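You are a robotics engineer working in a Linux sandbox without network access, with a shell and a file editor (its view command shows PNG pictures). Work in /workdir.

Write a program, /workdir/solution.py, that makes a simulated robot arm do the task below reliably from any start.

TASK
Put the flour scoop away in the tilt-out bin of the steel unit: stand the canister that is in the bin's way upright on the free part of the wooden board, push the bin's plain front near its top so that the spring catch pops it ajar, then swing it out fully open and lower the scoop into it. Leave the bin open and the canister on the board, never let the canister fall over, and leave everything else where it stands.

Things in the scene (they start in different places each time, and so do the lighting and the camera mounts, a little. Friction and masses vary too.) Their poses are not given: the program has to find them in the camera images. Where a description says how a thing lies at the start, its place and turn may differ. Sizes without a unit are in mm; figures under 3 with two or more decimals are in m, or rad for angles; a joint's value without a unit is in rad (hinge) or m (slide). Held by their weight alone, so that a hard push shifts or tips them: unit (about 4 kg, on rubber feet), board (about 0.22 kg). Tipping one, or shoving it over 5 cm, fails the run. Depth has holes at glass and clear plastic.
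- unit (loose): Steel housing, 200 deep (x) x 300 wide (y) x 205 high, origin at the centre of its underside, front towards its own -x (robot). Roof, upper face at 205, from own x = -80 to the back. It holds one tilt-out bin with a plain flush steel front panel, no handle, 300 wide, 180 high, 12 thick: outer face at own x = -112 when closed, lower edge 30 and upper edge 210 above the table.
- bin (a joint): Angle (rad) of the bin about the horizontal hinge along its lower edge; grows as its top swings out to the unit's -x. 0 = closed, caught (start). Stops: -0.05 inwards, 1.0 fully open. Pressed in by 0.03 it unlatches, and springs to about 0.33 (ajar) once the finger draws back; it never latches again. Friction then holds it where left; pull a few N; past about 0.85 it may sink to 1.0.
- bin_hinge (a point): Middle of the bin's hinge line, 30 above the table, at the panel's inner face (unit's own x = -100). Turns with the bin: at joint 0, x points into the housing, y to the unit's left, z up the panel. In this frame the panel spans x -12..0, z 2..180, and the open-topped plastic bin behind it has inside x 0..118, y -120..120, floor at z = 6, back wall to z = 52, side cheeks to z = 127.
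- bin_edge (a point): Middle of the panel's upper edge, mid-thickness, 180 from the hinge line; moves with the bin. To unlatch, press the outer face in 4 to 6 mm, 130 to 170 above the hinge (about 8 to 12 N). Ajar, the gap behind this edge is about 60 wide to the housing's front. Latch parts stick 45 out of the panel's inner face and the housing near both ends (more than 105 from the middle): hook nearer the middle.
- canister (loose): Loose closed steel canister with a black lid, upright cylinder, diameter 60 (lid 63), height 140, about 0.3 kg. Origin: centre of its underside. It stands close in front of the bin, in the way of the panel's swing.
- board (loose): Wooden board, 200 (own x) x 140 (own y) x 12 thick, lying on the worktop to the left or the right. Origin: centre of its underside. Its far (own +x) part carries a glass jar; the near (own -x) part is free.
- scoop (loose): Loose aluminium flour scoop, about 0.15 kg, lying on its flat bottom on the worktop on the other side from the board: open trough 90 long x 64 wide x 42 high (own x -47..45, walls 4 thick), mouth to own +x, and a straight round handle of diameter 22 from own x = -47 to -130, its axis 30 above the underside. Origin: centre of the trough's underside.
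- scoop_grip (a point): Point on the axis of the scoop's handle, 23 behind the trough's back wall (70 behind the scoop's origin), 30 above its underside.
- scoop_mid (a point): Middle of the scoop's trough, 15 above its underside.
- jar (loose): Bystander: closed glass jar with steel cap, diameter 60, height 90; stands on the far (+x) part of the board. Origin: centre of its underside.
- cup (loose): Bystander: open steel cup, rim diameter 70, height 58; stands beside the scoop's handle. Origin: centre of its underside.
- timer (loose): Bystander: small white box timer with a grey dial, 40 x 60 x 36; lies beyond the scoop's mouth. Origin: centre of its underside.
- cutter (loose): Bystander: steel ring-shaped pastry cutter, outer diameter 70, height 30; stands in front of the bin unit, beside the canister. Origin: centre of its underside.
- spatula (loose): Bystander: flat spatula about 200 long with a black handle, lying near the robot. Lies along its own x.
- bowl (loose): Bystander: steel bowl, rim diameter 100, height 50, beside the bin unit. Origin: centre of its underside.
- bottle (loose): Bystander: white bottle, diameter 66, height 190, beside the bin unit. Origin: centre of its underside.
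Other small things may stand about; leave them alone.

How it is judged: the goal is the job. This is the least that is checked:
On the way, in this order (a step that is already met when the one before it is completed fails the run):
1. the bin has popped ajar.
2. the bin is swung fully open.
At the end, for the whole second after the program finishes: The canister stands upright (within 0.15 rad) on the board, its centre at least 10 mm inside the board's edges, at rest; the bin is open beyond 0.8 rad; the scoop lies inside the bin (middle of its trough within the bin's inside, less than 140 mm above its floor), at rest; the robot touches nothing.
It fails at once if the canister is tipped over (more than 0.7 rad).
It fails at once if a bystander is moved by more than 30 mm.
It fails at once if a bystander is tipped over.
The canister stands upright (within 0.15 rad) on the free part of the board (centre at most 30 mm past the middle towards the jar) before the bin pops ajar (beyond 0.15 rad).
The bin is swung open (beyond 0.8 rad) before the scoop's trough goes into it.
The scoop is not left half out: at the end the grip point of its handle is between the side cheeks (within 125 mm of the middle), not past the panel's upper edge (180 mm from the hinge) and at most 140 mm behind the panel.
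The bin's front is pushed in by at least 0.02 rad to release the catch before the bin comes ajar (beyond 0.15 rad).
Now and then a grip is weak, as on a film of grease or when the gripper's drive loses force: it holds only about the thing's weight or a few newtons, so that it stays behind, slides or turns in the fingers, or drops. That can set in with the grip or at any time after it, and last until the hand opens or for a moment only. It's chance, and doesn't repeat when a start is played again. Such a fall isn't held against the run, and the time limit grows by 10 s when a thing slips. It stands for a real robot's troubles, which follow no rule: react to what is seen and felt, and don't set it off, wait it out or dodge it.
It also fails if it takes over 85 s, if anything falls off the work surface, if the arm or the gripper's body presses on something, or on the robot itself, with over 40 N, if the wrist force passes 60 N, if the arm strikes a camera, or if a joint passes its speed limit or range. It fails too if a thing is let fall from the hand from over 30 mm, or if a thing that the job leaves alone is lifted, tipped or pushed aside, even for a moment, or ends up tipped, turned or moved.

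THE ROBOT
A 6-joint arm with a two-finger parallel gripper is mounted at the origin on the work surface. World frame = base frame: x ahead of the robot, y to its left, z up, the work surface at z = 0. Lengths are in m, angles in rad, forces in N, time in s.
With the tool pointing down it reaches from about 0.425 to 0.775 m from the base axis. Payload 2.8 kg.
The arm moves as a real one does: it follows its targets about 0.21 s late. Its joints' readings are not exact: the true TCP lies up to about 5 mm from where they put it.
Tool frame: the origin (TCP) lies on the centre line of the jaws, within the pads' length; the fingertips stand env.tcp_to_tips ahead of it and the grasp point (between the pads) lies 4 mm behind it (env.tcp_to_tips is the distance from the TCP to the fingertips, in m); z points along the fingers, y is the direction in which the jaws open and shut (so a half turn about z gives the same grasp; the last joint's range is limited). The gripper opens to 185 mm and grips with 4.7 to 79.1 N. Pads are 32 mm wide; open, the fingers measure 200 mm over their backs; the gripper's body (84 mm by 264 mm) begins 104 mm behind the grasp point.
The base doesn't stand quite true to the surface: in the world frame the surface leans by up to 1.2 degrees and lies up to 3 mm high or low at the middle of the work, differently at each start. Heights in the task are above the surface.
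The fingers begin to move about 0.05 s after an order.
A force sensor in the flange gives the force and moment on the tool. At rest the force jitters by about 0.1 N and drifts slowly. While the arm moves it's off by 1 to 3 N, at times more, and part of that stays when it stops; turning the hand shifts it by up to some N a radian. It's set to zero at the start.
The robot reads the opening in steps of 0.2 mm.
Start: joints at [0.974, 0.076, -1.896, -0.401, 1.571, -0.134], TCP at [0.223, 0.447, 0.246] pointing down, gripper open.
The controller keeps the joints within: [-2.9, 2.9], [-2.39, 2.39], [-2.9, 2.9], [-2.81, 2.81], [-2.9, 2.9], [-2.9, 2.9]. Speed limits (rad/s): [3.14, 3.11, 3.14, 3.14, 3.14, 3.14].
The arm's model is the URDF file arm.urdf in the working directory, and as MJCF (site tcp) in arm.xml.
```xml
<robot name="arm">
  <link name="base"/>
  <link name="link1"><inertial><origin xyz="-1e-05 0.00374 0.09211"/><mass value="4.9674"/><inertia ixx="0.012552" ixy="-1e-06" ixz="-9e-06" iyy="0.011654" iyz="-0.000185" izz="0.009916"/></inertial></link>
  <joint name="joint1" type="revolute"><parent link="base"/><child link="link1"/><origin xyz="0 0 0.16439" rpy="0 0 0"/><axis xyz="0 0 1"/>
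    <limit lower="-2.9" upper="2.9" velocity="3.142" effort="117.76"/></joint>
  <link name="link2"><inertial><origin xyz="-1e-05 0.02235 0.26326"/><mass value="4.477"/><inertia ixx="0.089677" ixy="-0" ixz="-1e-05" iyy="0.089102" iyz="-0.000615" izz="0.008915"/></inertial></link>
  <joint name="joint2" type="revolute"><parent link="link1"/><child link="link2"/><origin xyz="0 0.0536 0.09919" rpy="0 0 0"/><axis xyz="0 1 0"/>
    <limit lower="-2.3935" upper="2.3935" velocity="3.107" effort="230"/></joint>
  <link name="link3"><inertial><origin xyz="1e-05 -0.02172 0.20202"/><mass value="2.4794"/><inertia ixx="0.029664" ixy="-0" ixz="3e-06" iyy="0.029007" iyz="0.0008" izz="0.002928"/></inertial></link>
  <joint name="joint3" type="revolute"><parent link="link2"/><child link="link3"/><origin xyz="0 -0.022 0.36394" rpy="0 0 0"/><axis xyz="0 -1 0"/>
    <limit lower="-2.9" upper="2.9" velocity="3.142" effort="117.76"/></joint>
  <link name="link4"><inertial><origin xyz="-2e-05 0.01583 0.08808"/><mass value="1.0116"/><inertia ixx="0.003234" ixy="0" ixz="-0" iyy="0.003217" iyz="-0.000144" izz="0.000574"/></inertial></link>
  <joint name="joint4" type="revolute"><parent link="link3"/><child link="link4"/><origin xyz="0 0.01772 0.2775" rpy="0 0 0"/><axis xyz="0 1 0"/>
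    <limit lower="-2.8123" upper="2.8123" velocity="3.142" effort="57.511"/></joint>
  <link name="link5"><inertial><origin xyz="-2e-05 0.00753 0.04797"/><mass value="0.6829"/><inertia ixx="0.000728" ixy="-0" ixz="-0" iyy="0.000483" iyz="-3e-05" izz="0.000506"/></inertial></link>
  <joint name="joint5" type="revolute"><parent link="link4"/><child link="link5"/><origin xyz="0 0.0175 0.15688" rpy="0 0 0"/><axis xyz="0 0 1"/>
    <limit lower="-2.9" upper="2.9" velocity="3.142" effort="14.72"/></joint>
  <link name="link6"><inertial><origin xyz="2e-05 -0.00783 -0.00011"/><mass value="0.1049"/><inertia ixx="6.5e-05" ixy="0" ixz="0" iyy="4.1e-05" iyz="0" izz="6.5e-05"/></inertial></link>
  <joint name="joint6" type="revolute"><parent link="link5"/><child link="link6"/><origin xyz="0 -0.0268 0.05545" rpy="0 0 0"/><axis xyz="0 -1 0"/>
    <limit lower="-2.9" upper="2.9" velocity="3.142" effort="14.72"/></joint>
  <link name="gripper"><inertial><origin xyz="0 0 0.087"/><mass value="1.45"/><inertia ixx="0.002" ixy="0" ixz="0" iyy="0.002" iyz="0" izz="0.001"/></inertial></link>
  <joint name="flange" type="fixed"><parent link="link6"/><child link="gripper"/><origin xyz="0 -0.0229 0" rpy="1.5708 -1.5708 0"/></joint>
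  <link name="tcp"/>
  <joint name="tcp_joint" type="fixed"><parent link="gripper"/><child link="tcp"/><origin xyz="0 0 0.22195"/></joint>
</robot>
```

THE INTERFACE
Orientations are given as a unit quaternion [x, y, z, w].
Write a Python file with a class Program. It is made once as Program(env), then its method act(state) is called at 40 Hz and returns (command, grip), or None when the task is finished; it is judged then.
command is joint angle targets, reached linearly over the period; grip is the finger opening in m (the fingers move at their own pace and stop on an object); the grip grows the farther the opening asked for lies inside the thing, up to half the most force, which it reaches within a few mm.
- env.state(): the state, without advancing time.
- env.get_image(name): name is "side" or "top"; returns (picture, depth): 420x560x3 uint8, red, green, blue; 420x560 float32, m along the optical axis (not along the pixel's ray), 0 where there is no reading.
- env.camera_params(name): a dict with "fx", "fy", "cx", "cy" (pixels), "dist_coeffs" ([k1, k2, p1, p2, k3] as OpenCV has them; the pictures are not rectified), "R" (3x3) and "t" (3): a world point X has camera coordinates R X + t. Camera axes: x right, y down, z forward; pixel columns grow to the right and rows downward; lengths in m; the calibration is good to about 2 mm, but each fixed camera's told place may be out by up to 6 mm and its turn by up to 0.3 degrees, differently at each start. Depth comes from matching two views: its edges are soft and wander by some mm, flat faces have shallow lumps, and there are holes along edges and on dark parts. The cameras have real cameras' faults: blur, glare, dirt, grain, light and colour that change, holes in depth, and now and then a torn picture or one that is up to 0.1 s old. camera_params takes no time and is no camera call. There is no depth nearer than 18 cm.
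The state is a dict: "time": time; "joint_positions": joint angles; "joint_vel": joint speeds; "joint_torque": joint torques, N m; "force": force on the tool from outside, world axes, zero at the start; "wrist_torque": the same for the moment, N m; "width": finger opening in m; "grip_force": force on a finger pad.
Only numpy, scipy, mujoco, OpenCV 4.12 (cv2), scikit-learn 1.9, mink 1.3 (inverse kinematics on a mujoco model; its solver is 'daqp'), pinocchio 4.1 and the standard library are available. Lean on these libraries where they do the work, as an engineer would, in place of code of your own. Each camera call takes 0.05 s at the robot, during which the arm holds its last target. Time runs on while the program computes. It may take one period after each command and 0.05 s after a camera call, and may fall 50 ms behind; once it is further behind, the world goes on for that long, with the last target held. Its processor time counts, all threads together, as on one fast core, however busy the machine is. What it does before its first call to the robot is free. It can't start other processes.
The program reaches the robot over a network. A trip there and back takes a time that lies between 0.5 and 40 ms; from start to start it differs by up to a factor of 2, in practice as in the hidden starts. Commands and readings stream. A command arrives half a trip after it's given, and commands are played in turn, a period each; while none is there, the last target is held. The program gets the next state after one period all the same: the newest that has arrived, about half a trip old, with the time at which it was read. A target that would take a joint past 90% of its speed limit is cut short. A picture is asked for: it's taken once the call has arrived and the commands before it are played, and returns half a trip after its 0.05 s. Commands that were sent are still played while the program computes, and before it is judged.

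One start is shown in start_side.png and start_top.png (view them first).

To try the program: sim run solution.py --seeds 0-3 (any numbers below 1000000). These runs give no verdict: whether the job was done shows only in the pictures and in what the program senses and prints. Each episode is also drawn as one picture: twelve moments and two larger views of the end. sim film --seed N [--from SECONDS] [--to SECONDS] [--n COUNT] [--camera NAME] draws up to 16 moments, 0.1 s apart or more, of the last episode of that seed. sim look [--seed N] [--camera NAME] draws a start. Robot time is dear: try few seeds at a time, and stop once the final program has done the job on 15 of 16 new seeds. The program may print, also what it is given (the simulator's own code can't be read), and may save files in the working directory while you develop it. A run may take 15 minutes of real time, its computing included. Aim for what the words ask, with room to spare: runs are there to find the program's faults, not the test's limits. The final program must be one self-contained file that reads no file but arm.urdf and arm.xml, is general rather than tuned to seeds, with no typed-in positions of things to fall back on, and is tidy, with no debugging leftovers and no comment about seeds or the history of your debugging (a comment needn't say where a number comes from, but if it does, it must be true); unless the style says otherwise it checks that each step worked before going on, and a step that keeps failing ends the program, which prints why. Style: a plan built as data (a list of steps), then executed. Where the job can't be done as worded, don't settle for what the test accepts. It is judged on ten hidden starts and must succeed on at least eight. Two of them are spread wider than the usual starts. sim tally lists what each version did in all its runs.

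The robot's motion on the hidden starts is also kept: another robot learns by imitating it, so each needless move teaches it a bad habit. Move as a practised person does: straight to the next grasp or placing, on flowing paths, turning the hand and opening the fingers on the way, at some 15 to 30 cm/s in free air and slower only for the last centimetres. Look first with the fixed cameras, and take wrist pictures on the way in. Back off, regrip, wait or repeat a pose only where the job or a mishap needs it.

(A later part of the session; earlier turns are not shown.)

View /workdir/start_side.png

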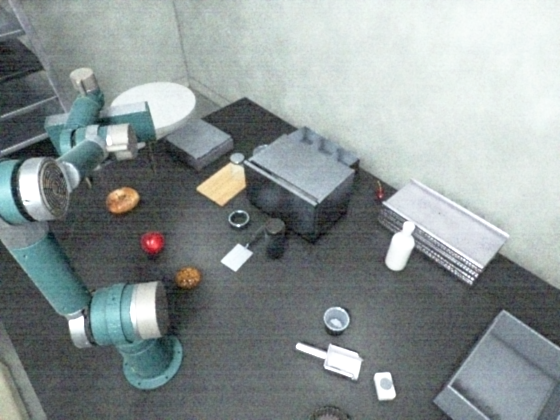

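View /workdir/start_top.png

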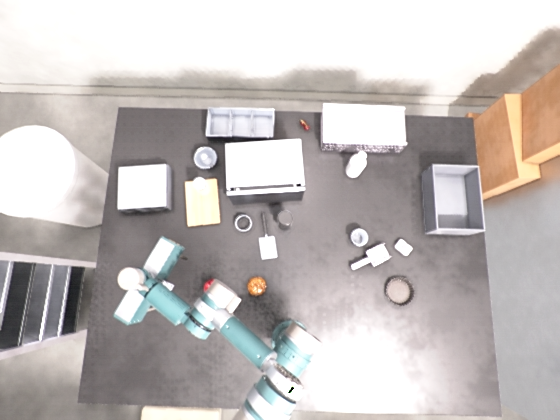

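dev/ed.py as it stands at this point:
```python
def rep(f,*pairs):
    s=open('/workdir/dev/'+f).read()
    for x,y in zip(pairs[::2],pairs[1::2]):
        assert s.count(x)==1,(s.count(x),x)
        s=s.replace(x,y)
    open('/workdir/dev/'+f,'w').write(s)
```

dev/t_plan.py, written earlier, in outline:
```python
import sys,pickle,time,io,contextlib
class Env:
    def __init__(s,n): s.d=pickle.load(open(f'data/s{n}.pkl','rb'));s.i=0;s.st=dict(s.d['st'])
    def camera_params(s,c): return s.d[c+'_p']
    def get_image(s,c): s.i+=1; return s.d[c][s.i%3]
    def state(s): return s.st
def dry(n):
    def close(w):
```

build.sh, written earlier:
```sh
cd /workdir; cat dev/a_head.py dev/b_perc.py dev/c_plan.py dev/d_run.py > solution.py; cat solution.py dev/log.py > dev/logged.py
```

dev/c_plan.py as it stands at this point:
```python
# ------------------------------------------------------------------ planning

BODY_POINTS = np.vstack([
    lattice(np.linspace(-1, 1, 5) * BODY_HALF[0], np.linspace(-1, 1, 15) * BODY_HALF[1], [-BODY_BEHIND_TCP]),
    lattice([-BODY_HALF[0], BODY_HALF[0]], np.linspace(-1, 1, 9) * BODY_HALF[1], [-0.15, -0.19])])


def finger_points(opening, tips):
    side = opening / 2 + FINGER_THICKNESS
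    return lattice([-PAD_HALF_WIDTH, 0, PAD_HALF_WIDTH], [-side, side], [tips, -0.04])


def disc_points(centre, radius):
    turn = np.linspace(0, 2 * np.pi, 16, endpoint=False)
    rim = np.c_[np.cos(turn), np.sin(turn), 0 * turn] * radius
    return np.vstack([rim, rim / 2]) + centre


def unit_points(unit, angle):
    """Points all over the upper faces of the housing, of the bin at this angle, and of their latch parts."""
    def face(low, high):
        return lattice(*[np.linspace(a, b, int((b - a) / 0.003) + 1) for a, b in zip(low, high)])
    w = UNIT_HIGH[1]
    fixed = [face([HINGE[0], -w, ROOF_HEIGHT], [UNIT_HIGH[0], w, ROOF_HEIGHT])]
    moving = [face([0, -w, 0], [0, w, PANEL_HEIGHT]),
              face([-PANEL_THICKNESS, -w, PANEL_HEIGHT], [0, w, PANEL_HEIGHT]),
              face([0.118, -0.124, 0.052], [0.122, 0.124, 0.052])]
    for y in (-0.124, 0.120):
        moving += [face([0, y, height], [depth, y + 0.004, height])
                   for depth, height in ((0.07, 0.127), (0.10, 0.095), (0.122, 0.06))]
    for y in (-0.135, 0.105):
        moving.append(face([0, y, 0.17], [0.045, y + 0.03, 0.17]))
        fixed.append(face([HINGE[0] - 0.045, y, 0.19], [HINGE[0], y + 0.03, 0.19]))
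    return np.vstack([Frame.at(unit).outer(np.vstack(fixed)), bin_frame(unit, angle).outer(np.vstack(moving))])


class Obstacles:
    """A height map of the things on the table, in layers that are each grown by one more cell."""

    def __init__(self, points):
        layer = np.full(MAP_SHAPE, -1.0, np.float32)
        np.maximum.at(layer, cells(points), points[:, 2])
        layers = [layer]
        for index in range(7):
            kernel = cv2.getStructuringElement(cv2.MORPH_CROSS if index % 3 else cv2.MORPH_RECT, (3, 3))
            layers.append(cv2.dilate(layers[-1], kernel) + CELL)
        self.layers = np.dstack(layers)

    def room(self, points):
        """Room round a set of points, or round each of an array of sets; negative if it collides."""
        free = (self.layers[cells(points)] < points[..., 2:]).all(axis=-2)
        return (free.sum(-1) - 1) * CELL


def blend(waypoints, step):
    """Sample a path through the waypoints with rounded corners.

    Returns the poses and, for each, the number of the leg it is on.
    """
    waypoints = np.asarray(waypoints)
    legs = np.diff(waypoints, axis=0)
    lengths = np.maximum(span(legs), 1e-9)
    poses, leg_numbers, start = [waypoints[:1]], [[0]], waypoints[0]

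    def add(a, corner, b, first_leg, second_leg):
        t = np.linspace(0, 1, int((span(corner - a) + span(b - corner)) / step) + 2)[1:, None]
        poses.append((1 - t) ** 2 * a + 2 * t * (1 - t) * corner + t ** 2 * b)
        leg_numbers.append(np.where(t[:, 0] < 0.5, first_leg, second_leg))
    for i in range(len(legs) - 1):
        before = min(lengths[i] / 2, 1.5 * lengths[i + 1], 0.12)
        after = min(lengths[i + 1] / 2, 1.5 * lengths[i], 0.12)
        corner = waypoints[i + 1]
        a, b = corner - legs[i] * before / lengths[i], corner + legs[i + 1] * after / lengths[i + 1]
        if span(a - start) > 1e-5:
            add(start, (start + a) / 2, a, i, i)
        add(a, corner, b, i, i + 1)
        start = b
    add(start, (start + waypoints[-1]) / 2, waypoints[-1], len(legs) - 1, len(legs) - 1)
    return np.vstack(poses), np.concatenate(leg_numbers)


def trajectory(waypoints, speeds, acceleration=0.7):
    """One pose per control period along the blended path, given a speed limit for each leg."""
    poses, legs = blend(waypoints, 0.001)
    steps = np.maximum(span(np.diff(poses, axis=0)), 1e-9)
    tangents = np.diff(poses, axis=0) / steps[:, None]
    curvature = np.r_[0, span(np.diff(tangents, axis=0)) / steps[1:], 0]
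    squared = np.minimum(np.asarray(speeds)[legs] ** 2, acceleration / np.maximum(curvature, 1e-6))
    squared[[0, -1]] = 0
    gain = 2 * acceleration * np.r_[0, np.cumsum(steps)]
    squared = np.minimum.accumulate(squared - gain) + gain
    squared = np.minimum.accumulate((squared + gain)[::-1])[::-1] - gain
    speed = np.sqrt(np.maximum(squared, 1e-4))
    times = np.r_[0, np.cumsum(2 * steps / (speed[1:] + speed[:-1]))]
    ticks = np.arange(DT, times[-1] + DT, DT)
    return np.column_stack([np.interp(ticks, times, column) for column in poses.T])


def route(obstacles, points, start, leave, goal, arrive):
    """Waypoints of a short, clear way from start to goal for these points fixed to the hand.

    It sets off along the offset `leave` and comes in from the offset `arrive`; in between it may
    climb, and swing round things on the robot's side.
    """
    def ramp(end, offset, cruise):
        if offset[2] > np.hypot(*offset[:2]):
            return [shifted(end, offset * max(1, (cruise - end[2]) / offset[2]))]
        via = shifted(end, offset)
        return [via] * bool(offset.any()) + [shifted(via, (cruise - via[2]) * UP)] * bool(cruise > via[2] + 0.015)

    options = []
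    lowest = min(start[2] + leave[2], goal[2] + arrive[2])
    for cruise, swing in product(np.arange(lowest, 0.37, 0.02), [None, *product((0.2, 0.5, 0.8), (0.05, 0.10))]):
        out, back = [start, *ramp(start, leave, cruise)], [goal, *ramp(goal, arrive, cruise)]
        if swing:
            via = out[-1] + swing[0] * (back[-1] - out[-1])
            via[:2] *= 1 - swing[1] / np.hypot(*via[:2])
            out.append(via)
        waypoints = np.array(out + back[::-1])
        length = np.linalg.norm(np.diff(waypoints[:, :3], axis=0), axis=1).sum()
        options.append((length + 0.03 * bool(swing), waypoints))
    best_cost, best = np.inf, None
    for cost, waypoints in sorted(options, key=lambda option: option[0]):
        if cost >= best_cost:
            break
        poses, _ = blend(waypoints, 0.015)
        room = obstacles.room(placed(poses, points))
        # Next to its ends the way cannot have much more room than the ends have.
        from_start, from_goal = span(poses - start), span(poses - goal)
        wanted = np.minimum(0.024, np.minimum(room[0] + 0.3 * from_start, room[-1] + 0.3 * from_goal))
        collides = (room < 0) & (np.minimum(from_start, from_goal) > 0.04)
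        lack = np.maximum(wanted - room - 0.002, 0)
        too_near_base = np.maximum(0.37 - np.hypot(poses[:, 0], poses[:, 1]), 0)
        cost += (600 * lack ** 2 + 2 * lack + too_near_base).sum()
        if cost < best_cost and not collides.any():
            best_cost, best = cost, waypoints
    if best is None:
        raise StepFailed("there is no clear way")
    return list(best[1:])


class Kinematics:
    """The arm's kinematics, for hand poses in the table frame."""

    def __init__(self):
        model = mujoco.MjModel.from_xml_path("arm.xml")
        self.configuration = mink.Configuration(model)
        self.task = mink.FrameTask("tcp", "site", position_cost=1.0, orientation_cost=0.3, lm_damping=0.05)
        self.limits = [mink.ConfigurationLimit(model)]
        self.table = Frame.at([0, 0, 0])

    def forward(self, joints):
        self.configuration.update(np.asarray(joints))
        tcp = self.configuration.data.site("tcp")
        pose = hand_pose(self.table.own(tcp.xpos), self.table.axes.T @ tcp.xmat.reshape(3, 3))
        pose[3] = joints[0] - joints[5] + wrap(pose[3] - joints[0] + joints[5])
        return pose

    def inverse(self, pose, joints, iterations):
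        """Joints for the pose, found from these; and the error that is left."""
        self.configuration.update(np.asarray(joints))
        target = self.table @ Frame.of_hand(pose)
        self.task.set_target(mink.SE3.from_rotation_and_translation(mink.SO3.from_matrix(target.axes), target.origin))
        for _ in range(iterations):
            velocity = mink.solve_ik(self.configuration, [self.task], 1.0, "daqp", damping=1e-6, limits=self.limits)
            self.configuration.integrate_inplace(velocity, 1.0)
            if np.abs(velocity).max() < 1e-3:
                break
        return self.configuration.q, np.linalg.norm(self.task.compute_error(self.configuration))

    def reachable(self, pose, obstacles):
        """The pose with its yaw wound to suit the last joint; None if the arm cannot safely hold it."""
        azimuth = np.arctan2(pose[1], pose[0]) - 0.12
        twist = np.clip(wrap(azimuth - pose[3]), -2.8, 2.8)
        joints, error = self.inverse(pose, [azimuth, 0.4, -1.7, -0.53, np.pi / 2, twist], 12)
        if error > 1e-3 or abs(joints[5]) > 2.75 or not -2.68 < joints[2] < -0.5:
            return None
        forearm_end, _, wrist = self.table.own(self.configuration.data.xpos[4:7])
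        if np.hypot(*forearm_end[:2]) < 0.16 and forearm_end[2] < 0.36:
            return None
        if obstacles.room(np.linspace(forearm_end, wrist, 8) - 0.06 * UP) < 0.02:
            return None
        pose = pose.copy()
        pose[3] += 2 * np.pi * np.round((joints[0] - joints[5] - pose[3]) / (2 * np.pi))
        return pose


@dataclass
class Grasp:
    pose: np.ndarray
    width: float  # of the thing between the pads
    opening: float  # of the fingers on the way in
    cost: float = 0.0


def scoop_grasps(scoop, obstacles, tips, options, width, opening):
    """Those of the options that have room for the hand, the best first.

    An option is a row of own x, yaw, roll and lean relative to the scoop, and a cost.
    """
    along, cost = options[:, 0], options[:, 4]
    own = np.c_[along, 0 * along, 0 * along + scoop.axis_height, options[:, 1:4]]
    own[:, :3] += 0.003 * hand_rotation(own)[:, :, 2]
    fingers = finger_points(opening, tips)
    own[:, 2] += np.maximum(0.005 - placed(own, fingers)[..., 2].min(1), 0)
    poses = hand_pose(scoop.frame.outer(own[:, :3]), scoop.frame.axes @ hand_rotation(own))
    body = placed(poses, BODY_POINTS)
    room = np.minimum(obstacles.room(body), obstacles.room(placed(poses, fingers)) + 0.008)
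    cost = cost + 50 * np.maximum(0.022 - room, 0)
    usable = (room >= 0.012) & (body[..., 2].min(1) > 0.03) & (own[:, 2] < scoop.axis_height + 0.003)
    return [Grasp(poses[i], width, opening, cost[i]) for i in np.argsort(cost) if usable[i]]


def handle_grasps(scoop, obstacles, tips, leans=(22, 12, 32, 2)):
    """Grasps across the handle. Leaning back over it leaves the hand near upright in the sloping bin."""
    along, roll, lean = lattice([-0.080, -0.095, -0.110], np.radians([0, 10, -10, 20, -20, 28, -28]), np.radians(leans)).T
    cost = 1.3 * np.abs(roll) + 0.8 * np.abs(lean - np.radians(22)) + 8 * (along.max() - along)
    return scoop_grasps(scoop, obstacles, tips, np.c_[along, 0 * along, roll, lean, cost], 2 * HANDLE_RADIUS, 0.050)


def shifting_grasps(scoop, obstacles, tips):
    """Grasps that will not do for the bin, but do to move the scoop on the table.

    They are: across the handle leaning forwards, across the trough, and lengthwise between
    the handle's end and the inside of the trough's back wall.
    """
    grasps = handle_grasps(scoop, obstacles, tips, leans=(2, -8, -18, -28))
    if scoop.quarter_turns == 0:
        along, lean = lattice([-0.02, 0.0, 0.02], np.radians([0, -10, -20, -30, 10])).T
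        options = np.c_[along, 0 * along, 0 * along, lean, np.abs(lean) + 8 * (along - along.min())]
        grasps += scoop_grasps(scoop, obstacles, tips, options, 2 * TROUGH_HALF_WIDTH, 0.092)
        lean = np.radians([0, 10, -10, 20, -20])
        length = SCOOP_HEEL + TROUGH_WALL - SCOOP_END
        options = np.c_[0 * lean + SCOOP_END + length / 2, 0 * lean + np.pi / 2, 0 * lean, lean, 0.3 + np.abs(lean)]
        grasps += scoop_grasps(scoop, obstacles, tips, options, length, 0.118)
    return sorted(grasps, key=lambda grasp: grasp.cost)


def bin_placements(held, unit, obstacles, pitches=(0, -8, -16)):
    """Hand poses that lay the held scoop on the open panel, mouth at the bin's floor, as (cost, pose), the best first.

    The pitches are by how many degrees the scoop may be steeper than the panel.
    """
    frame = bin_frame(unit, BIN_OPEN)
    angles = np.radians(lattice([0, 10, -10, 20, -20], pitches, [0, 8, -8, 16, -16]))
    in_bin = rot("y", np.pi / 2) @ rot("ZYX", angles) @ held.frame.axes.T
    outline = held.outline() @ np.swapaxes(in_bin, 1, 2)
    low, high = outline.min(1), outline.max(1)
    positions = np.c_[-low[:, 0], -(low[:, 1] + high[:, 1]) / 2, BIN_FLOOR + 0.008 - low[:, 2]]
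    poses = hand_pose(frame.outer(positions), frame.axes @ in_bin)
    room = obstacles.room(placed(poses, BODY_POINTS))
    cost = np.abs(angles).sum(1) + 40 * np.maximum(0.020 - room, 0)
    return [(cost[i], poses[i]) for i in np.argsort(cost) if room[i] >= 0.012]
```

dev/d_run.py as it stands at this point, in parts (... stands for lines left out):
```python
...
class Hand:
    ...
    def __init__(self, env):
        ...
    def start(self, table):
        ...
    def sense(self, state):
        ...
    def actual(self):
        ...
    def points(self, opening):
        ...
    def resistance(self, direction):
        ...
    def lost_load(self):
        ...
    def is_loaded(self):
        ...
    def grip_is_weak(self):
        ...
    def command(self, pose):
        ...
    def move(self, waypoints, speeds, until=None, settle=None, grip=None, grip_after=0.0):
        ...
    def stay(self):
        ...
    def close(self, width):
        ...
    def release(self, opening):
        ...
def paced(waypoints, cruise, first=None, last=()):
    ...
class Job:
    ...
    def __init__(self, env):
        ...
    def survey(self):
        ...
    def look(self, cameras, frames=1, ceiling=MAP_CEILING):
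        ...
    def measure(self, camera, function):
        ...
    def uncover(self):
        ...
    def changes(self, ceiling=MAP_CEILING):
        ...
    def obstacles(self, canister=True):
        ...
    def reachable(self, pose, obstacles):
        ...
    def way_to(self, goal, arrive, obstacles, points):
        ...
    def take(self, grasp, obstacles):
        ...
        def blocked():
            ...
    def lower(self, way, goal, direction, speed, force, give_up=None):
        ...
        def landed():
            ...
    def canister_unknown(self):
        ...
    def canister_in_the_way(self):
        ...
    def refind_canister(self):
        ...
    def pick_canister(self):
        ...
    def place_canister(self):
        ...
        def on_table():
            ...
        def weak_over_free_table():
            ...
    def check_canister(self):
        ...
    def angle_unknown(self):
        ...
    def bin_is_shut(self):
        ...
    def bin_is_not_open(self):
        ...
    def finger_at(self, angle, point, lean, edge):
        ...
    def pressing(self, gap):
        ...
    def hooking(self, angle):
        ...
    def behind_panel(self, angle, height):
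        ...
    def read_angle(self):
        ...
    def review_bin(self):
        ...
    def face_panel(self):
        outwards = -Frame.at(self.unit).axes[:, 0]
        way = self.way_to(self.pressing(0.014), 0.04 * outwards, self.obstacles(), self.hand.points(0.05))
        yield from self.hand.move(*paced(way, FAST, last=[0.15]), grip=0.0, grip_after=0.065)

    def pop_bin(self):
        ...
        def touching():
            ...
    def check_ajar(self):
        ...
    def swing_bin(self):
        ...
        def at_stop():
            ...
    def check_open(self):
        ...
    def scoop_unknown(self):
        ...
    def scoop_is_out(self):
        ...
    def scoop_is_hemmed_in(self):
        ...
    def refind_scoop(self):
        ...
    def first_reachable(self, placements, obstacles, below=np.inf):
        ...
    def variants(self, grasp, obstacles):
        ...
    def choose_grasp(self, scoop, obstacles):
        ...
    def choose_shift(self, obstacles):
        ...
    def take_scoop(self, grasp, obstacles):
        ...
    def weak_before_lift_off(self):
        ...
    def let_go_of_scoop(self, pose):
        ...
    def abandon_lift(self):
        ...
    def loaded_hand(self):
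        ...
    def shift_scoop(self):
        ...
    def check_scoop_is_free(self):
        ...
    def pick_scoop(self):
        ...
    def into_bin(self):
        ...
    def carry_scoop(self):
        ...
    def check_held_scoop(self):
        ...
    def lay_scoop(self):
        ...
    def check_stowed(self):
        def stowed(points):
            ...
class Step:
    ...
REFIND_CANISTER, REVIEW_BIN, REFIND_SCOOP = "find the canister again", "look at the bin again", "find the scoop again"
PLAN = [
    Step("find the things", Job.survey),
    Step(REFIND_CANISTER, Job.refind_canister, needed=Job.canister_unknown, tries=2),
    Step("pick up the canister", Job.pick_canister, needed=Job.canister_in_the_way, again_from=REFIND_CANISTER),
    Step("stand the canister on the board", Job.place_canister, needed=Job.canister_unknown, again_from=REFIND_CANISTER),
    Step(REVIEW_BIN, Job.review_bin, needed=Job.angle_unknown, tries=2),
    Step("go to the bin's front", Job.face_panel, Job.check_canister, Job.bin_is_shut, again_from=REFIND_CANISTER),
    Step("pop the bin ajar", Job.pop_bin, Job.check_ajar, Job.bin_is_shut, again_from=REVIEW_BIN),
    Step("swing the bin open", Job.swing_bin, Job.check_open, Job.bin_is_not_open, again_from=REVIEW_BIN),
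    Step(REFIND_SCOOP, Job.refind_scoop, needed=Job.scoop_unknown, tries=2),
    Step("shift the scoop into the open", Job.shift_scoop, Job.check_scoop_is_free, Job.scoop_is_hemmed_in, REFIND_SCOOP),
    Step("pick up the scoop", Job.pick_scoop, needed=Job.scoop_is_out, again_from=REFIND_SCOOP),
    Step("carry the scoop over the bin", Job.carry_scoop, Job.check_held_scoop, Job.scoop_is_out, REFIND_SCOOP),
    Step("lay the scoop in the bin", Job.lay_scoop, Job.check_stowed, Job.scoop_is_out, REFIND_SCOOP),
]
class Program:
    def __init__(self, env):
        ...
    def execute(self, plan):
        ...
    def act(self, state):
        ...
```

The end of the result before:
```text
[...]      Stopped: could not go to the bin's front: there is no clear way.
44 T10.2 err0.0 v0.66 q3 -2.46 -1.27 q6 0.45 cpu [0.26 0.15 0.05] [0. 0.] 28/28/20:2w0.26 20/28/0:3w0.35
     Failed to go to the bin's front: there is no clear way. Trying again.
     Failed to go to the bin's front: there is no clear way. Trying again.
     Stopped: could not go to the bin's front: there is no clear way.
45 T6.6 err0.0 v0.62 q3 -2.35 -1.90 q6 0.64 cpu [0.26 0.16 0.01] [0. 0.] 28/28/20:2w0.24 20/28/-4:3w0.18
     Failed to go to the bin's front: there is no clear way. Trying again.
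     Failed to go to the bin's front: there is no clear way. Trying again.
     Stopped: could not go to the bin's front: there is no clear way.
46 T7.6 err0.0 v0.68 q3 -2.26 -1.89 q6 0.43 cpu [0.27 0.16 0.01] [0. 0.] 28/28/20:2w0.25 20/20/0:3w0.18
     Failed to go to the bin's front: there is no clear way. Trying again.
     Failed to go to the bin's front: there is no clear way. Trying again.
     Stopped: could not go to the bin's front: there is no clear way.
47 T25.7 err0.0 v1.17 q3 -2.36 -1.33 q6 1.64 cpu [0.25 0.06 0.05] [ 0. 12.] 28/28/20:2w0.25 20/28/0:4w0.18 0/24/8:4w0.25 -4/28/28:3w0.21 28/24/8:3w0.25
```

```bash
cd /workdir; python3 - <<'E'
import sys;sys.path.insert(0,'dev')
from ed import rep
rep('c_plan.py','(600 * lack ** 2 + 2 * lack + too_near_base)','(400 * lack ** 2 + 0.3 * too_near_base)',
'product((0.2, 0.5, 0.8), (0.05, 0.10))]','product((0.15, 0.5, 0.85), (0.05, 0.10, 0.16))]',
'''            via = out[-1] + swing[0] * (back[-1] - out[-1])
            via[:2] *= 1 - swing[1] / np.hypot(*via[:2])
            out.append(via)
''','''            chord = back[-1] - out[-1]
            via, sideways = out[-1] + swing[0] * chord, np.cross(UP, chord[:3]) / (np.hypot(*chord[:2]) + 1e-9)
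            out.append(shifted(via, -np.sign(sideways @ via[:3]) * swing[1] * sideways))
''')
rep('d_run.py','self.hand.points(0.05))','self.hand.points(self.hand.grip))')
E
sh dev/build.sh; OMP_NUM_THREADS=1 OPENBLAS_NUM_THREADS=1 python3 dev/t_plan.py
cat > dev/t_shift.py <<'E'
import sys;sys.path.insert(0,'dev')
from t_plan import *
for n in map(int,sys.argv[1:]):
    e=Env(n);j=Job(e);j.hand.sense(e.state());list(j.survey())
    j.angle=1;j.canister=Frame.at(j.board).outer([-.042,0,.012]);o=j.obstacles()
    print(n)
    for g in shifting_grasps(j.scoop,o,.008)[:8]: print(j.scoop.frame.own(g.pose[:3]),np.degrees(g.pose[3:]),g.width,g.cost,o.room(placed(g.pose,BODY_POINTS)),len(list(j.variants(g,o))))
E
python3 dev/t_shift.py 14 34 42 46
```

```text
0 T25.8 err0.0 v1.68 q3 -2.19 -0.67 q6 2.68 cpu [0.23 0.09 0.03] [-10.  22.] 28/28/20:2w0.24 20/24/-4:3w0.18 16/28/8:4w0.21 -4/28/28:3w0.23 28/16/4:3w0.26
1 T24.9 err0.0 v1.18 q3 -2.35 -1.61 q6 1.46 cpu [0.23 0.07 0.04] [-10.   2.] 28/28/20:2w0.24 12/28/-4:3w0.18 16/28/12:4w0.21 -4/28/28:3w0.25 24/24/16:4w0.29
2 T23.3 err0.0 v1.11 q3 -2.44 -1.64 q6 0.59 cpu [0.23 0.03 0.03] [ 0. 22.] 28/28/20:2w0.24 20/28/-4:3w0.18 20/28/8:4w0.21 -4/20/28:4w0.18 28/24/8:3w0.26
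3 T24.1 err0.0 v1.24 q3 -2.48 -1.64 q6 0.52 cpu [0.23 0.07 0.03] [-28.  22.] 28/28/20:2w0.25 12/28/-4:4w0.18 16/24/8:4w0.25 -4/16/12:3w0.23 20/20/12:3w0.31
4 T23.2 err0.0 v1.13 q3 -2.31 -1.67 q6 0.72 cpu [0.23 0.04 0.03] [-28.  22.] 28/28/20:2w0.25 20/28/-4:3w0.18 16/28/8:4w0.23 -4/24/24:3w0.21 24/28/8:3w0.33
5 T25.5 err0.0 v1.42 q3 -2.23 -1.05 q6 2.31 cpu [0.23 0.06 0.05] [ 0. 22.] 28/28/20:2w0.24 20/28/-4:3w0.18 16/28/8:4w0.21 -4/24/28:3w0.23 28/28/8:3w0.33
6 T22.6 err0.0 v2.22 q3 -2.66 -1.45 q6 0.41 cpu [0.23 0.04 0.02] [-20.  12.] 28/28/20:2w0.24 20/24/-4:4w0.18 20/24/8:4w0.25 -4/20/28:3w0.17 24/16/8:2w0.26
7 T24.2 err0.0 v1.07 q3 -2.54 -1.52 q6 0.98 cpu [0.23 0.02 0.02] [ 0. 22.] 28/28/20:2w0.24 20/28/-4:3w0.18 16/28/8:4w0.21 -4/24/20:4w0.17 24/24/8:2w0.26
8 T25.4 err0.0 v1.29 q3 -2.39 -1.28 q6 2.12 cpu [0.23 0.05 0.04] [ 0. 12.] 28/28/20:2w0.24 8/28/-4:4w0.18 16/24/8:4w0.19 -4/24/24:3w0.23 24/28/8:3w0.31
9 T24.9 err0.0 v1.22 q3 -2.48 -1.77 q6 0.79 cpu [0.25 0.04 0.04] [ 0. 22.] 28/28/20:2w0.25 12/28/-4:3w0.18 16/28/8:4w0.23 -4/28/28:3w0.21 24/24/12:3w0.26
10 T24.9 err0.0 v1.06 q3 -2.42 -1.58 q6 1.79 cpu [0.25 0.05 0.04] [-10.  22.] 28/28/20:2w0.24 12/16/-4:3w0.18 20/28/8:4w0.23 -4/16/20:4w0.18 20/28/8:3w0.31
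11 T23.9 err0.0 v1.43 q3 -2.66 -1.86 q6 0.83 cpu [0.27 0.04 0.04] [ 0. 22.] 28/28/20:2w0.25 20/28/-4:4w0.18 16/28/12:4w0.19 -4/28/28:3w0.21 28/24/8:3w0.31
12 T24.0 err0.0 v1.62 q3 -2.16 -0.62 q6 2.64 cpu [0.24 0.09 0.03] [  0. -22.] 28/28/20:2w0.25 20/28/-4:4w0.18 16/28/8:4w0.19 -4/24/28:3w0.21 24/20/8:3w0.26
13 T23.0 err0.0 v1.83 q3 -2.70 -1.52 q6 0.65 cpu [0.24 0.03 0.02] [-10.  22.] 28/28/20:2w0.24 12/24/-4:4w0.18 16/24/8:4w0.23 -4/20/20:4w0.17 20/24/12:3w0.27
14 T13.9 err0.0 v0.98 q3 -2.35 -1.73 q6 0.80 cpu [0.25 0.04 0.02] None 28/28/20:2w0.25 20/28/-4:3w0.18 16/28/8:4w0.21
     Failed to shift the scoop into the open: there is no room to take hold of the scoop. Trying again.
     Failed to shift the scoop into the open: there is no room to take hold of the scoop. Trying again.
     Stopped: could not shift the scoop into the open: there is no room to take hold of the scoop.
15 T24.5 err0.0 v1.43 q3 -2.41 -1.19 q6 2.29 cpu [0.25 0.08 0.05] [0. 2.] 28/28/20:2w0.24 20/28/-4:3w0.18 16/28/8:4w0.21 -4/20/24:4w0.18 24/24/16:3w0.25
16 T23.0 err0.0 v0.98 q3 -2.59 -1.84 q6 0.88 cpu [0.27 0.03 0.03] [ 0. 22.] 28/28/20:2w0.25 12/24/0:4w0.18 16/24/8:4w0.19 -4/20/28:4w0.17 28/20/8:3w0.25
17 T24.4 err0.0 v1.09 q3 -2.46 -1.55 q6 1.11 cpu [0.26 0.04 0.04] [ 0. 22.] 28/28/20:2w0.24 20/28/0:3w0.18 16/28/8:4w0.21 -4/24/28:4w0.18 28/20/8:3w0.26
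18 T25.9 err0.0 v2.38 q3 -2.52 -0.35 q6 2.70 cpu [0.26 0.07 0.05] [ 20. -22.] 28/28/20:2w0.25 20/28/-4:3w0.18 16/28/8:4w0.19 -4/24/16:3w0.25 16/28/12:3w0.33
19 T26.1 err0.0 v1.23 q3 -2.16 -1.08 q6 2.19 cpu [0.25 0.07 0.05] [-20.  22.] 28/28/20:2w0.24 20/20/-4:3w0.18 16/28/8:4w0.21 -4/24/28:3w0.23 28/28/12:3w0.33
20 T32.0 err0.0 v1.85 q3 -2.44 -1.19 q6 2.75 cpu [0.26 0.08 0.03] [ -0. -22.] 28/28/20:2w0.25 20/28/-4:3w0.18 16/28/8:4w0.19 -4/16/24:4w0.21 24/28/20:3w0.10 8/28/28:3w0.11 20/24/8:3w0.25
     shift Grasp(pose=array([ 0.61, -0.41,  0.03,  1.28, -0.  ,  0.  ]), width=0.08700000000000001, opening=0.118, cost=np.float64(0.3)) [ 0.41 -0.45  0.03  0.78 -0.    0.  ]
21 T25.0 err0.0 v1.00 q3 -2.39 -1.69 q6 1.30 cpu [0.26 0.05 0.04] [ 0. 22.] 28/28/20:2w0.24 20/28/-4:3w0.18 16/28/8:4w0.23 -4/28/28:3w0.21 24/24/12:3w0.31
22 T24.5 err0.0 v0.98 q3 -2.32 -1.62 q6 0.70 cpu [0.25 0.05 0.05] [ 0. 22.] 28/28/20:2w0.25 20/28/0:3w0.18 16/28/8:4w0.23 -4/28/28:4w0.21 28/20/8:3w0.31
23 T25.4 err0.0 v1.49 q3 -2.54 -0.60 q6 2.68 cpu [0.25 0.1  0.04] [ -0. -22.] 28/28/20:2w0.25 16/28/-4:4w0.18 16/28/12:4w0.25 -4/24/28:3w0.23 28/20/8:3w0.26
24 T24.8 err0.0 v1.22 q3 -2.39 -1.23 q6 1.83 cpu [0.25 0.05 0.05] [ 0. 22.] 28/28/20:2w0.25 20/28/-4:3w0.18 16/28/8:4w0.21 -4/28/24:3w0.25 24/28/8:3w0.33
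25 T24.0 err0.0 v1.53 q3 -2.30 -1.31 q6 2.34 cpu [0.24 0.03 0.02] [ 0. 22.] 28/28/20:2w0.25 20/28/-4:3w0.18 16/28/8:4w0.19 -4/20/28:4w0.18 28/20/12:2w0.25
26 T25.2 err0.0 v1.31 q3 -2.49 -1.39 q6 1.65 cpu [0.25 0.06 0.06] [ 0. 22.] 28/28/20:2w0.25 12/28/-4:3w0.18 16/28/8:4w0.21 -4/28/28:3w0.25 28/28/8:3w0.33
27 T23.8 err0.0 v1.08 q3 -2.41 -1.56 q6 1.12 cpu [0.25 0.04 0.03] [0. 2.] 28/28/20:2w0.25 16/28/-4:3w0.18 16/28/8:4w0.19 -4/20/24:4w0.17 24/24/16:3w0.25
28 T25.3 err0.0 v1.68 q3 -2.33 -1.02 q6 2.75 cpu [0.24 0.1  0.03] [ -0. -22.] 28/28/20:2w0.25 20/28/-4:3w0.18 16/28/8:4w0.23 -4/24/28:3w0.23 28/16/8:3w0.26
29 T24.4 err0.0 v1.04 q3 -2.31 -1.32 q6 1.68 cpu [0.25 0.05 0.03] [0. 2.] 28/28/20:2w0.26 20/28/-4:4w0.18 16/28/8:4w0.25 -4/20/20:4w0.18 20/24/16:3w0.25
30 T24.8 err0.0 v1.19 q3 -2.36 -1.49 q6 0.55 cpu [0.24 0.04 0.04] [ 0. 22.] 28/28/20:2w0.26 20/28/-4:4w0.18 16/24/8:4w0.19 -4/28/28:3w0.21 24/24/12:3w0.31
31 T25.5 err0.0 v1.22 q3 -2.50 -1.65 q6 1.36 cpu [0.24 0.05 0.04] [ 0. 22.] 28/28/20:2w0.25 20/24/-4:3w0.18 16/28/8:4w0.23 -4/24/28:3w0.23 28/20/8:3w0.31
32 T24.9 err0.0 v1.22 q3 -2.19 -1.54 q6 1.94 cpu [0.24 0.05 0.04] [ 0. 22.] 28/28/20:2w0.24 20/28/-4:3w0.18 16/28/8:4w0.23 -4/20/28:3w0.21 28/16/8:3w0.26
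33 T24.1 err0.0 v1.95 q3 -2.57 -1.58 q6 0.64 cpu [0.24 0.05 0.03] [-28.  22.] 28/28/20:2w0.24 20/28/-4:4w0.18 16/24/12:4w0.25 -4/24/20:3w0.21 20/24/12:3w0.31
34 T14.6 err0.0 v1.04 q3 -2.28 -1.65 q6 0.92 cpu [0.22 0.03 0.02] None 28/28/20:2w0.25 20/28/-4:3w0.18 16/28/12:4w0.23
     Failed to shift the scoop into the open: there is no room to take hold of the scoop. Trying again.
     Failed to shift the scoop into the open: there is no room to take hold of the scoop. Trying again.
     Stopped: could not shift the scoop into the open: there is no room to take hold of the scoop.
35 T25.7 err0.0 v1.12 q3 -2.23 -1.36 q6 2.00 cpu [0.23 0.04 0.04] [-0. 22.] 28/28/20:2w0.24 20/28/-4:3w0.18 16/28/8:4w0.23 -4/28/28:3w0.21 28/28/8:3w0.31
36 T22.8 err0.0 v1.35 q3 -2.47 -1.62 q6 0.54 cpu [0.22 0.03 0.03] [ 0. 22.] 28/28/20:2w0.24 20/28/-4:4w0.18 16/20/8:4w0.19 -4/20/20:4w0.18 20/20/12:3w0.27
37 T24.2 err0.0 v1.11 q3 -2.41 -1.48 q6 1.31 cpu [0.24 0.04 0.03] [ 0. 22.] 28/28/20:2w0.25 20/24/-4:4w0.18 16/28/12:4w0.19 -4/16/28:4w0.17 28/16/8:3w0.26
38 T23.8 err0.0 v1.11 q3 -2.20 -1.13 q6 2.73 cpu [0.23 0.1  0.02] [ -0. -32.] 28/28/20:2w0.25 20/28/-4:4w0.18 16/28/8:4w0.19 -4/20/28:4w0.18 28/24/12:3w0.26
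39 T33.0 err0.0 v1.92 q3 -2.40 -0.90 q6 2.46 cpu [0.23 0.07 0.04] [ 0. 22.] 28/28/20:2w0.24 8/28/-4:3w0.18 16/28/12:5w0.21 -4/24/24:4w0.25 24/28/24:3w0.10 28/28/28:3w0.11 24/20/8:3w0.31
     shift Grasp(pose=array([ 0.65, -0.27,  0.03, -1.6 ,  0.  , -0.35]), width=0.08700000000000001, opening=0.118, cost=np.float64(0.6490658503988659)) [ 0.45 -0.39  0.03 -1.6   0.   -0.35]
40 T24.5 err0.0 v1.27 q3 -2.46 -1.69 q6 1.11 cpu [0.22 0.05 0.04] [ 0. 12.] 28/28/20:2w0.24 20/28/-4:3w0.18 16/28/8:4w0.21 -4/28/24:3w0.25 24/28/8:3w0.31
41 T23.1 err0.0 v1.80 q3 -2.55 -1.79 q6 2.37 cpu [0.22 0.03 0.02] [ 0. 22.] 28/28/20:2w0.25 16/28/-4:4w0.18 16/28/8:4w0.19 -4/16/28:4w0.17 28/20/8:3w0.25
42 T31.6 err0.0 v1.86 q3 -2.26 -0.86 q6 2.22 cpu [0.22 0.07 0.04] [ 0. 12.] 28/28/20:2w0.24 20/28/-4:3w0.18 16/28/8:4w0.23 -4/20/16:3w0.23 28/20/24:3w0.10 4/28/16:3w0.11 24/20/8:3w0.25
     shift Grasp(pose=array([ 0.51, -0.29,  0.03,  0.76, -0.  ,  0.  ]), width=0.064, opening=0.092, cost=np.float64(0.16)) [ 0.51 -0.45  0.03  0.26  0.    0.  ]
43 T24.4 err0.0 v1.04 q3 -2.47 -1.66 q6 0.77 cpu [0.23 0.03 0.03] [ 0. 22.] 28/28/20:2w0.25 20/28/-4:4w0.18 16/24/8:4w0.19 -4/28/28:3w0.21 28/24/12:3w0.26
44 T25.0 err0.0 v1.39 q3 -2.51 -1.44 q6 2.21 cpu [0.23 0.05 0.04] [ 0. 22.] 28/28/20:2w0.26 20/24/0:4w0.18 0/16/12:4w0.25 -4/16/24:3w0.21 24/20/8:3w0.31
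45 T24.4 err0.0 v1.15 q3 -2.45 -1.72 q6 0.94 cpu [0.23 0.05 0.04] [ 0. 22.] 28/28/20:2w0.24 20/28/-4:3w0.18 16/28/8:4w0.21 -4/24/28:3w0.23 28/20/8:3w0.31
46 T32.6 err0.0 v1.84 q3 -2.60 -0.47 q6 2.59 cpu [0.23 0.05 0.05] [ 0. 12.] 28/28/20:2w0.25 20/20/0:3w0.18 16/28/8:4w0.23 -4/20/28:4w0.17 16/28/28:4w0.12 28/28/24:3w0.11 28/28/12:3w0.33
     shift Grasp(pose=array([ 0.34, -0.23,  0.03, -0.07, -0.  ,  0.  ]), width=0.064, opening=0.092, cost=np.float64(0.32)) [ 0.5  -0.39  0.03 -0.07  0.    0.  ]
47 T25.6 err0.0 v1.26 q3 -2.36 -1.33 q6 1.64 cpu [0.23 0.05 0.03] [ 0. 12.] 28/28/20:2w0.25 20/28/0:4w0.18 16/24/8:4w0.25 -4/28/28:3w0.21 28/20/8:3w0.25
14
34
42
[0.   0.   0.03] [-136.59    0.     -0.  ] 0.064 0.16 0.028 2
[-0.02 -0.    0.03] [-136.59    0.    -10.  ] 0.064 0.27453292519943284 0.028 2
[-0.02  0.    0.03] [-136.59    0.     -0.  ] 0.064 0.29999999999999993 0.016 2
[ 0.02 -0.    0.03] [-136.59    0.     -0.  ] 0.064 0.32 0.028 2
[-0.   -0.    0.03] [-136.59    0.    -10.  ] 0.064 0.4345329251994329 0.028 2
[-0.02 -0.    0.03] [-136.59    0.    -20.  ] 0.064 0.4490658503988658 0.028 2
[0.02 0.   0.03] [-136.59    0.    -10.  ] 0.064 0.4945329251994329 0.028 2
[0.02 0.   0.03] [-136.59    0.     10.  ] 0.064 0.4945329251994329 0.028 2
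46
[0.02 0.   0.03] [176.13   0.    -0.  ] 0.064 0.32 0.028 2
[-0.   -0.    0.03] [176.13   0.   -10.  ] 0.064 0.33453292519943295 0.028 0
[-0.02  0.    0.03] [176.13   0.   -10.  ] 0.064 0.4745329251994329 0.016 2
[ 0.02 -0.    0.03] [176.13   0.   -10.  ] 0.064 0.4945329251994329 0.028 0
[-0.    0.    0.03] [176.13   0.   -20.  ] 0.064 0.5090658503988659 0.028 0
[-0.02  0.    0.03] [176.13   0.   -20.  ] 0.064 0.6490658503988658 0.028 0
[-0.09 -0.    0.03] [-93.87   0.   -20.  ] 0.08700000000000001 0.6490658503988659 0.028 2
[0.   0.   0.03] [176.13   0.    -0.  ] 0.064 0.6599999999999999 0.012 2
```

```bash
cd /workdir; python3 - <<'E'
import sys;sys.path.insert(0,'dev')
from ed import rep
rep('c_plan.py','''        too_near_base = np.maximum(0.37 - np.hypot(poses[:, 0], poses[:, 1]), 0)
        cost += (400 * lack ** 2 + 0.3 * too_near_base).sum()
''','''        strain = np.maximum(np.abs(arm_stretch(poses) - 0.40) - 0.215, 0)
        cost += (400 * lack ** 2 + 200 * strain ** 2).sum()
''','def route(','''def arm_stretch(poses):
    """Distance from the shoulder to the forearm's end. The elbow is folded at 0.12 and straight at 0.64."""
    pointing = hand_rotation(poses)[:, :, 2]
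    wrist = poses[:, :3] - 0.272 * pointing
    radius = np.sqrt(np.maximum(apart(wrist, (0, 0)) ** 2 - 0.067 ** 2, 1e-6))
    azimuth = np.arctan2(wrist[:, 1], wrist[:, 0]) - np.arctan2(0.067, radius)
    tilt = np.arctan2(pointing[:, 0] * np.cos(azimuth) + pointing[:, 1] * np.sin(azimuth), -pointing[:, 2])
    return np.hypot(radius - 0.212 * np.cos(tilt), wrist[:, 2] - 0.212 * np.sin(tilt) - 0.264)


def route(''')
E
sh dev/build.sh; cat > dev/t_shift.py <<'E'
import sys;sys.path.insert(0,'dev')
from t_plan import *
for n in map(int,sys.argv[1:]):
    e=Env(n);j=Job(e);j.hand.sense(e.state());list(j.survey())
    j.angle=1;j.canister=Frame.at(j.board).outer([-.042,0,.012]);o=j.obstacles();s=j.scoop;yaw=np.arctan2(s.frame.axes[1,0],s.frame.axes[0,0])
    print(n,'near clutter',s.frame.own(j.clutter[s.distance(j.clutter)<.025]).round(3)[:10])
    for name,xs,op,dy in(('handle',[-.08,-.11],.05,0),('trough',[-.02,.02],.092,0),('len',[-.087],.118,np.pi/2)):
      for x in xs:
        print(name,x)
        for roll in((-36,-28,-20,-10,0,10,20,28,36) if name!='len' else (-10,0,10)):
            row=[]
            for lean in(-38,-28,-18,-8,2,12,22,32):
                p=np.r_[s.frame.outer([x,0,.028]),yaw+dy,np.radians([roll,lean])]
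                row.append('%3d/%3d'%(o.room(placed(p,BODY_POINTS))*1e3,o.room(placed(p,finger_points(op,.008)))*1e3))
            if any(int(r[:3])>0 for r in row):print('  ',roll,*row)
E
python3 dev/t_shift.py 14 34;  OMP_NUM_THREADS=1 OPENBLAS_NUM_THREADS=1 python3 dev/t_plan.py 6 11 13 18 23 46
```

```text
14 near clutter []
handle -0.08
   -36  -4/ 16   0/ 16   0/ 16   8/ 12   8/ 16  -4/ 24  -4/ 28  -4/ 28
   -28   4/ 16   4/ 16   4/ 16  -4/ 16  -4/ 16  -4/ 24  -4/ 28  -4/ 24
handle -0.11
   -36  -4/ 20  -4/ 20   0/ 24  12/ 20  -4/ 20  -4/ 20  -4/ 12  -4/ 12
trough -0.02
   -36  24/  0  16/ -4  12/ -4  12/ -4  12/ -4  12/ -4   4/ -4  -4/ -4
   -28  28/  0  24/  0  20/ -4  12/ -4   4/ -4  -4/ -4  -4/ -4  -4/ -4
   -20  20/  4   0/  4  -4/  0  -4/  0  -4/ -4  -4/ -4  -4/ -4  -4/ -4
trough 0.02
   -36  28/ 20  28/ 16  24/ 12  16/  4  12/  4   4/  4   0/  0  -4/  0
   -28  28/ 16  28/ 16  28/ 12  20/  8  16/  4   4/  4  -4/  0  -4/  0
   -20  16/ 16  24/ 16  20/ 12   0/  8  -4/  8  -4/  4  -4/  0  -4/  0
len -0.087
34 near clutter []
handle -0.08
   -36  -4/ 28  -4/ 24   0/ 24   4/ 24   8/ 24   0/ 24  -4/ 20  -4/ 20
   -28   4/ 24   4/ 24   4/ 24   0/ 24  -4/ 24  -4/ 24  -4/ 20  -4/ 20
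   -20   8/ 24  -4/ 24  -4/ 20  -4/ 20  -4/ 20  -4/ 24  -4/ 20  -4/ 16
handle -0.11
   -36  -4/ 12  -4/  8   4/  8   4/  8   4/  4   4/  4   4/  4  -4/  4
trough -0.02
   -36  -4/  8  -4/  4   8/  4   8/  4  12/  8  12/  4   8/  4   0/  4
   -28  -4/  8   0/  8  12/  4  20/  4  12/  8   0/  8  -4/  4  -4/  4
   -20  -4/ 12   0/ 12  16/  8  12/  8  -4/  8  -4/  8  -4/  8  -4/  8
   -10  -4/ 20  12/ 20   4/ 20  -4/ 16  -4/ 16  -4/ 12  -4/ 12  -4/ 16
trough 0.02
   -36  -4/ 28  -4/ 28  -4/ 20  -4/ 16   8/ 12   4/ 12   0/ 16  -4/ 12
   -28  -4/ 28  -4/ 28  -4/ 20   0/ 16  12/ 12  16/ 12   8/ 16  -4/ 12
   -20  -4/ 24  -4/ 28  -4/ 24   8/ 20  20/ 12   4/ 12  -4/ 16  -4/ 12
   -10   0/ 24   4/ 24  12/ 24  12/ 24   4/ 20  -4/ 16  -4/ 16  -4/ 16
len -0.087
   0   8/ -4   4/ -4  -4/ -4  -4/ -4  -4/ -4  -4/ -4  -4/ -4  -4/ -4
   10  20/ -4  12/ -4   4/ -4  -4/ -4   0/ -4  -4/  0  -4/ -4  -4/ -4
6 T22.6 err0.0 v2.22 q3 -2.66 -1.45 q6 0.41 cpu [0.24 0.06 0.04] [-20.  12.] 28/28/20:2w0.24 20/24/-4:4w0.18 20/24/8:4w0.25 -4/20/28:3w0.17 24/16/8:2w0.26
11 T23.9 err0.0 v1.43 q3 -2.66 -1.86 q6 0.83 cpu [0.24 0.07 0.06] [ 0. 22.] 28/28/20:2w0.25 20/28/-4:4w0.18 16/28/12:4w0.19 -4/28/28:3w0.21 28/24/8:3w0.31
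13 T23.6 err0.0 v1.70 q3 -2.69 -1.52 q6 0.65 cpu [0.23 0.11 0.08] [-10.  22.] 28/28/20:2w0.24 12/24/-4:4w0.18 16/24/8:4w0.23 -4/28/20:3w0.21 20/28/12:3w0.27
18 T25.7 err0.0 v2.04 q3 -2.52 -0.61 q6 2.70 cpu [0.24 0.06 0.06] [ 20. -22.] 28/28/20:2w0.25 20/28/-4:3w0.18 16/28/8:4w0.19 -4/24/16:3w0.25 16/24/12:4w0.29
23 T25.4 err0.0 v1.49 q3 -2.54 -0.60 q6 2.68 cpu [0.24 0.1  0.04] [ -0. -22.] 28/28/20:2w0.25 16/28/-4:4w0.18 16/28/12:4w0.25 -4/24/28:3w0.23 28/20/8:3w0.26
46 T32.4 err0.0 v1.84 q3 -2.60 -0.60 q6 2.59 cpu [0.24 0.07 0.05] [ 0. 12.] 28/28/20:2w0.25 20/20/0:3w0.18 16/28/8:4w0.23 -4/20/28:4w0.17 16/28/28:4w0.12 28/28/24:3w0.11 28/28/12:4w0.31
     shift Grasp(pose=array([ 0.34, -0.23,  0.03, -0.07, -0.  ,  0.  ]), width=0.064, opening=0.092, cost=np.float64(0.32)) [ 0.5  -0.39  0.03 -0.07  0.    0.  ]
```

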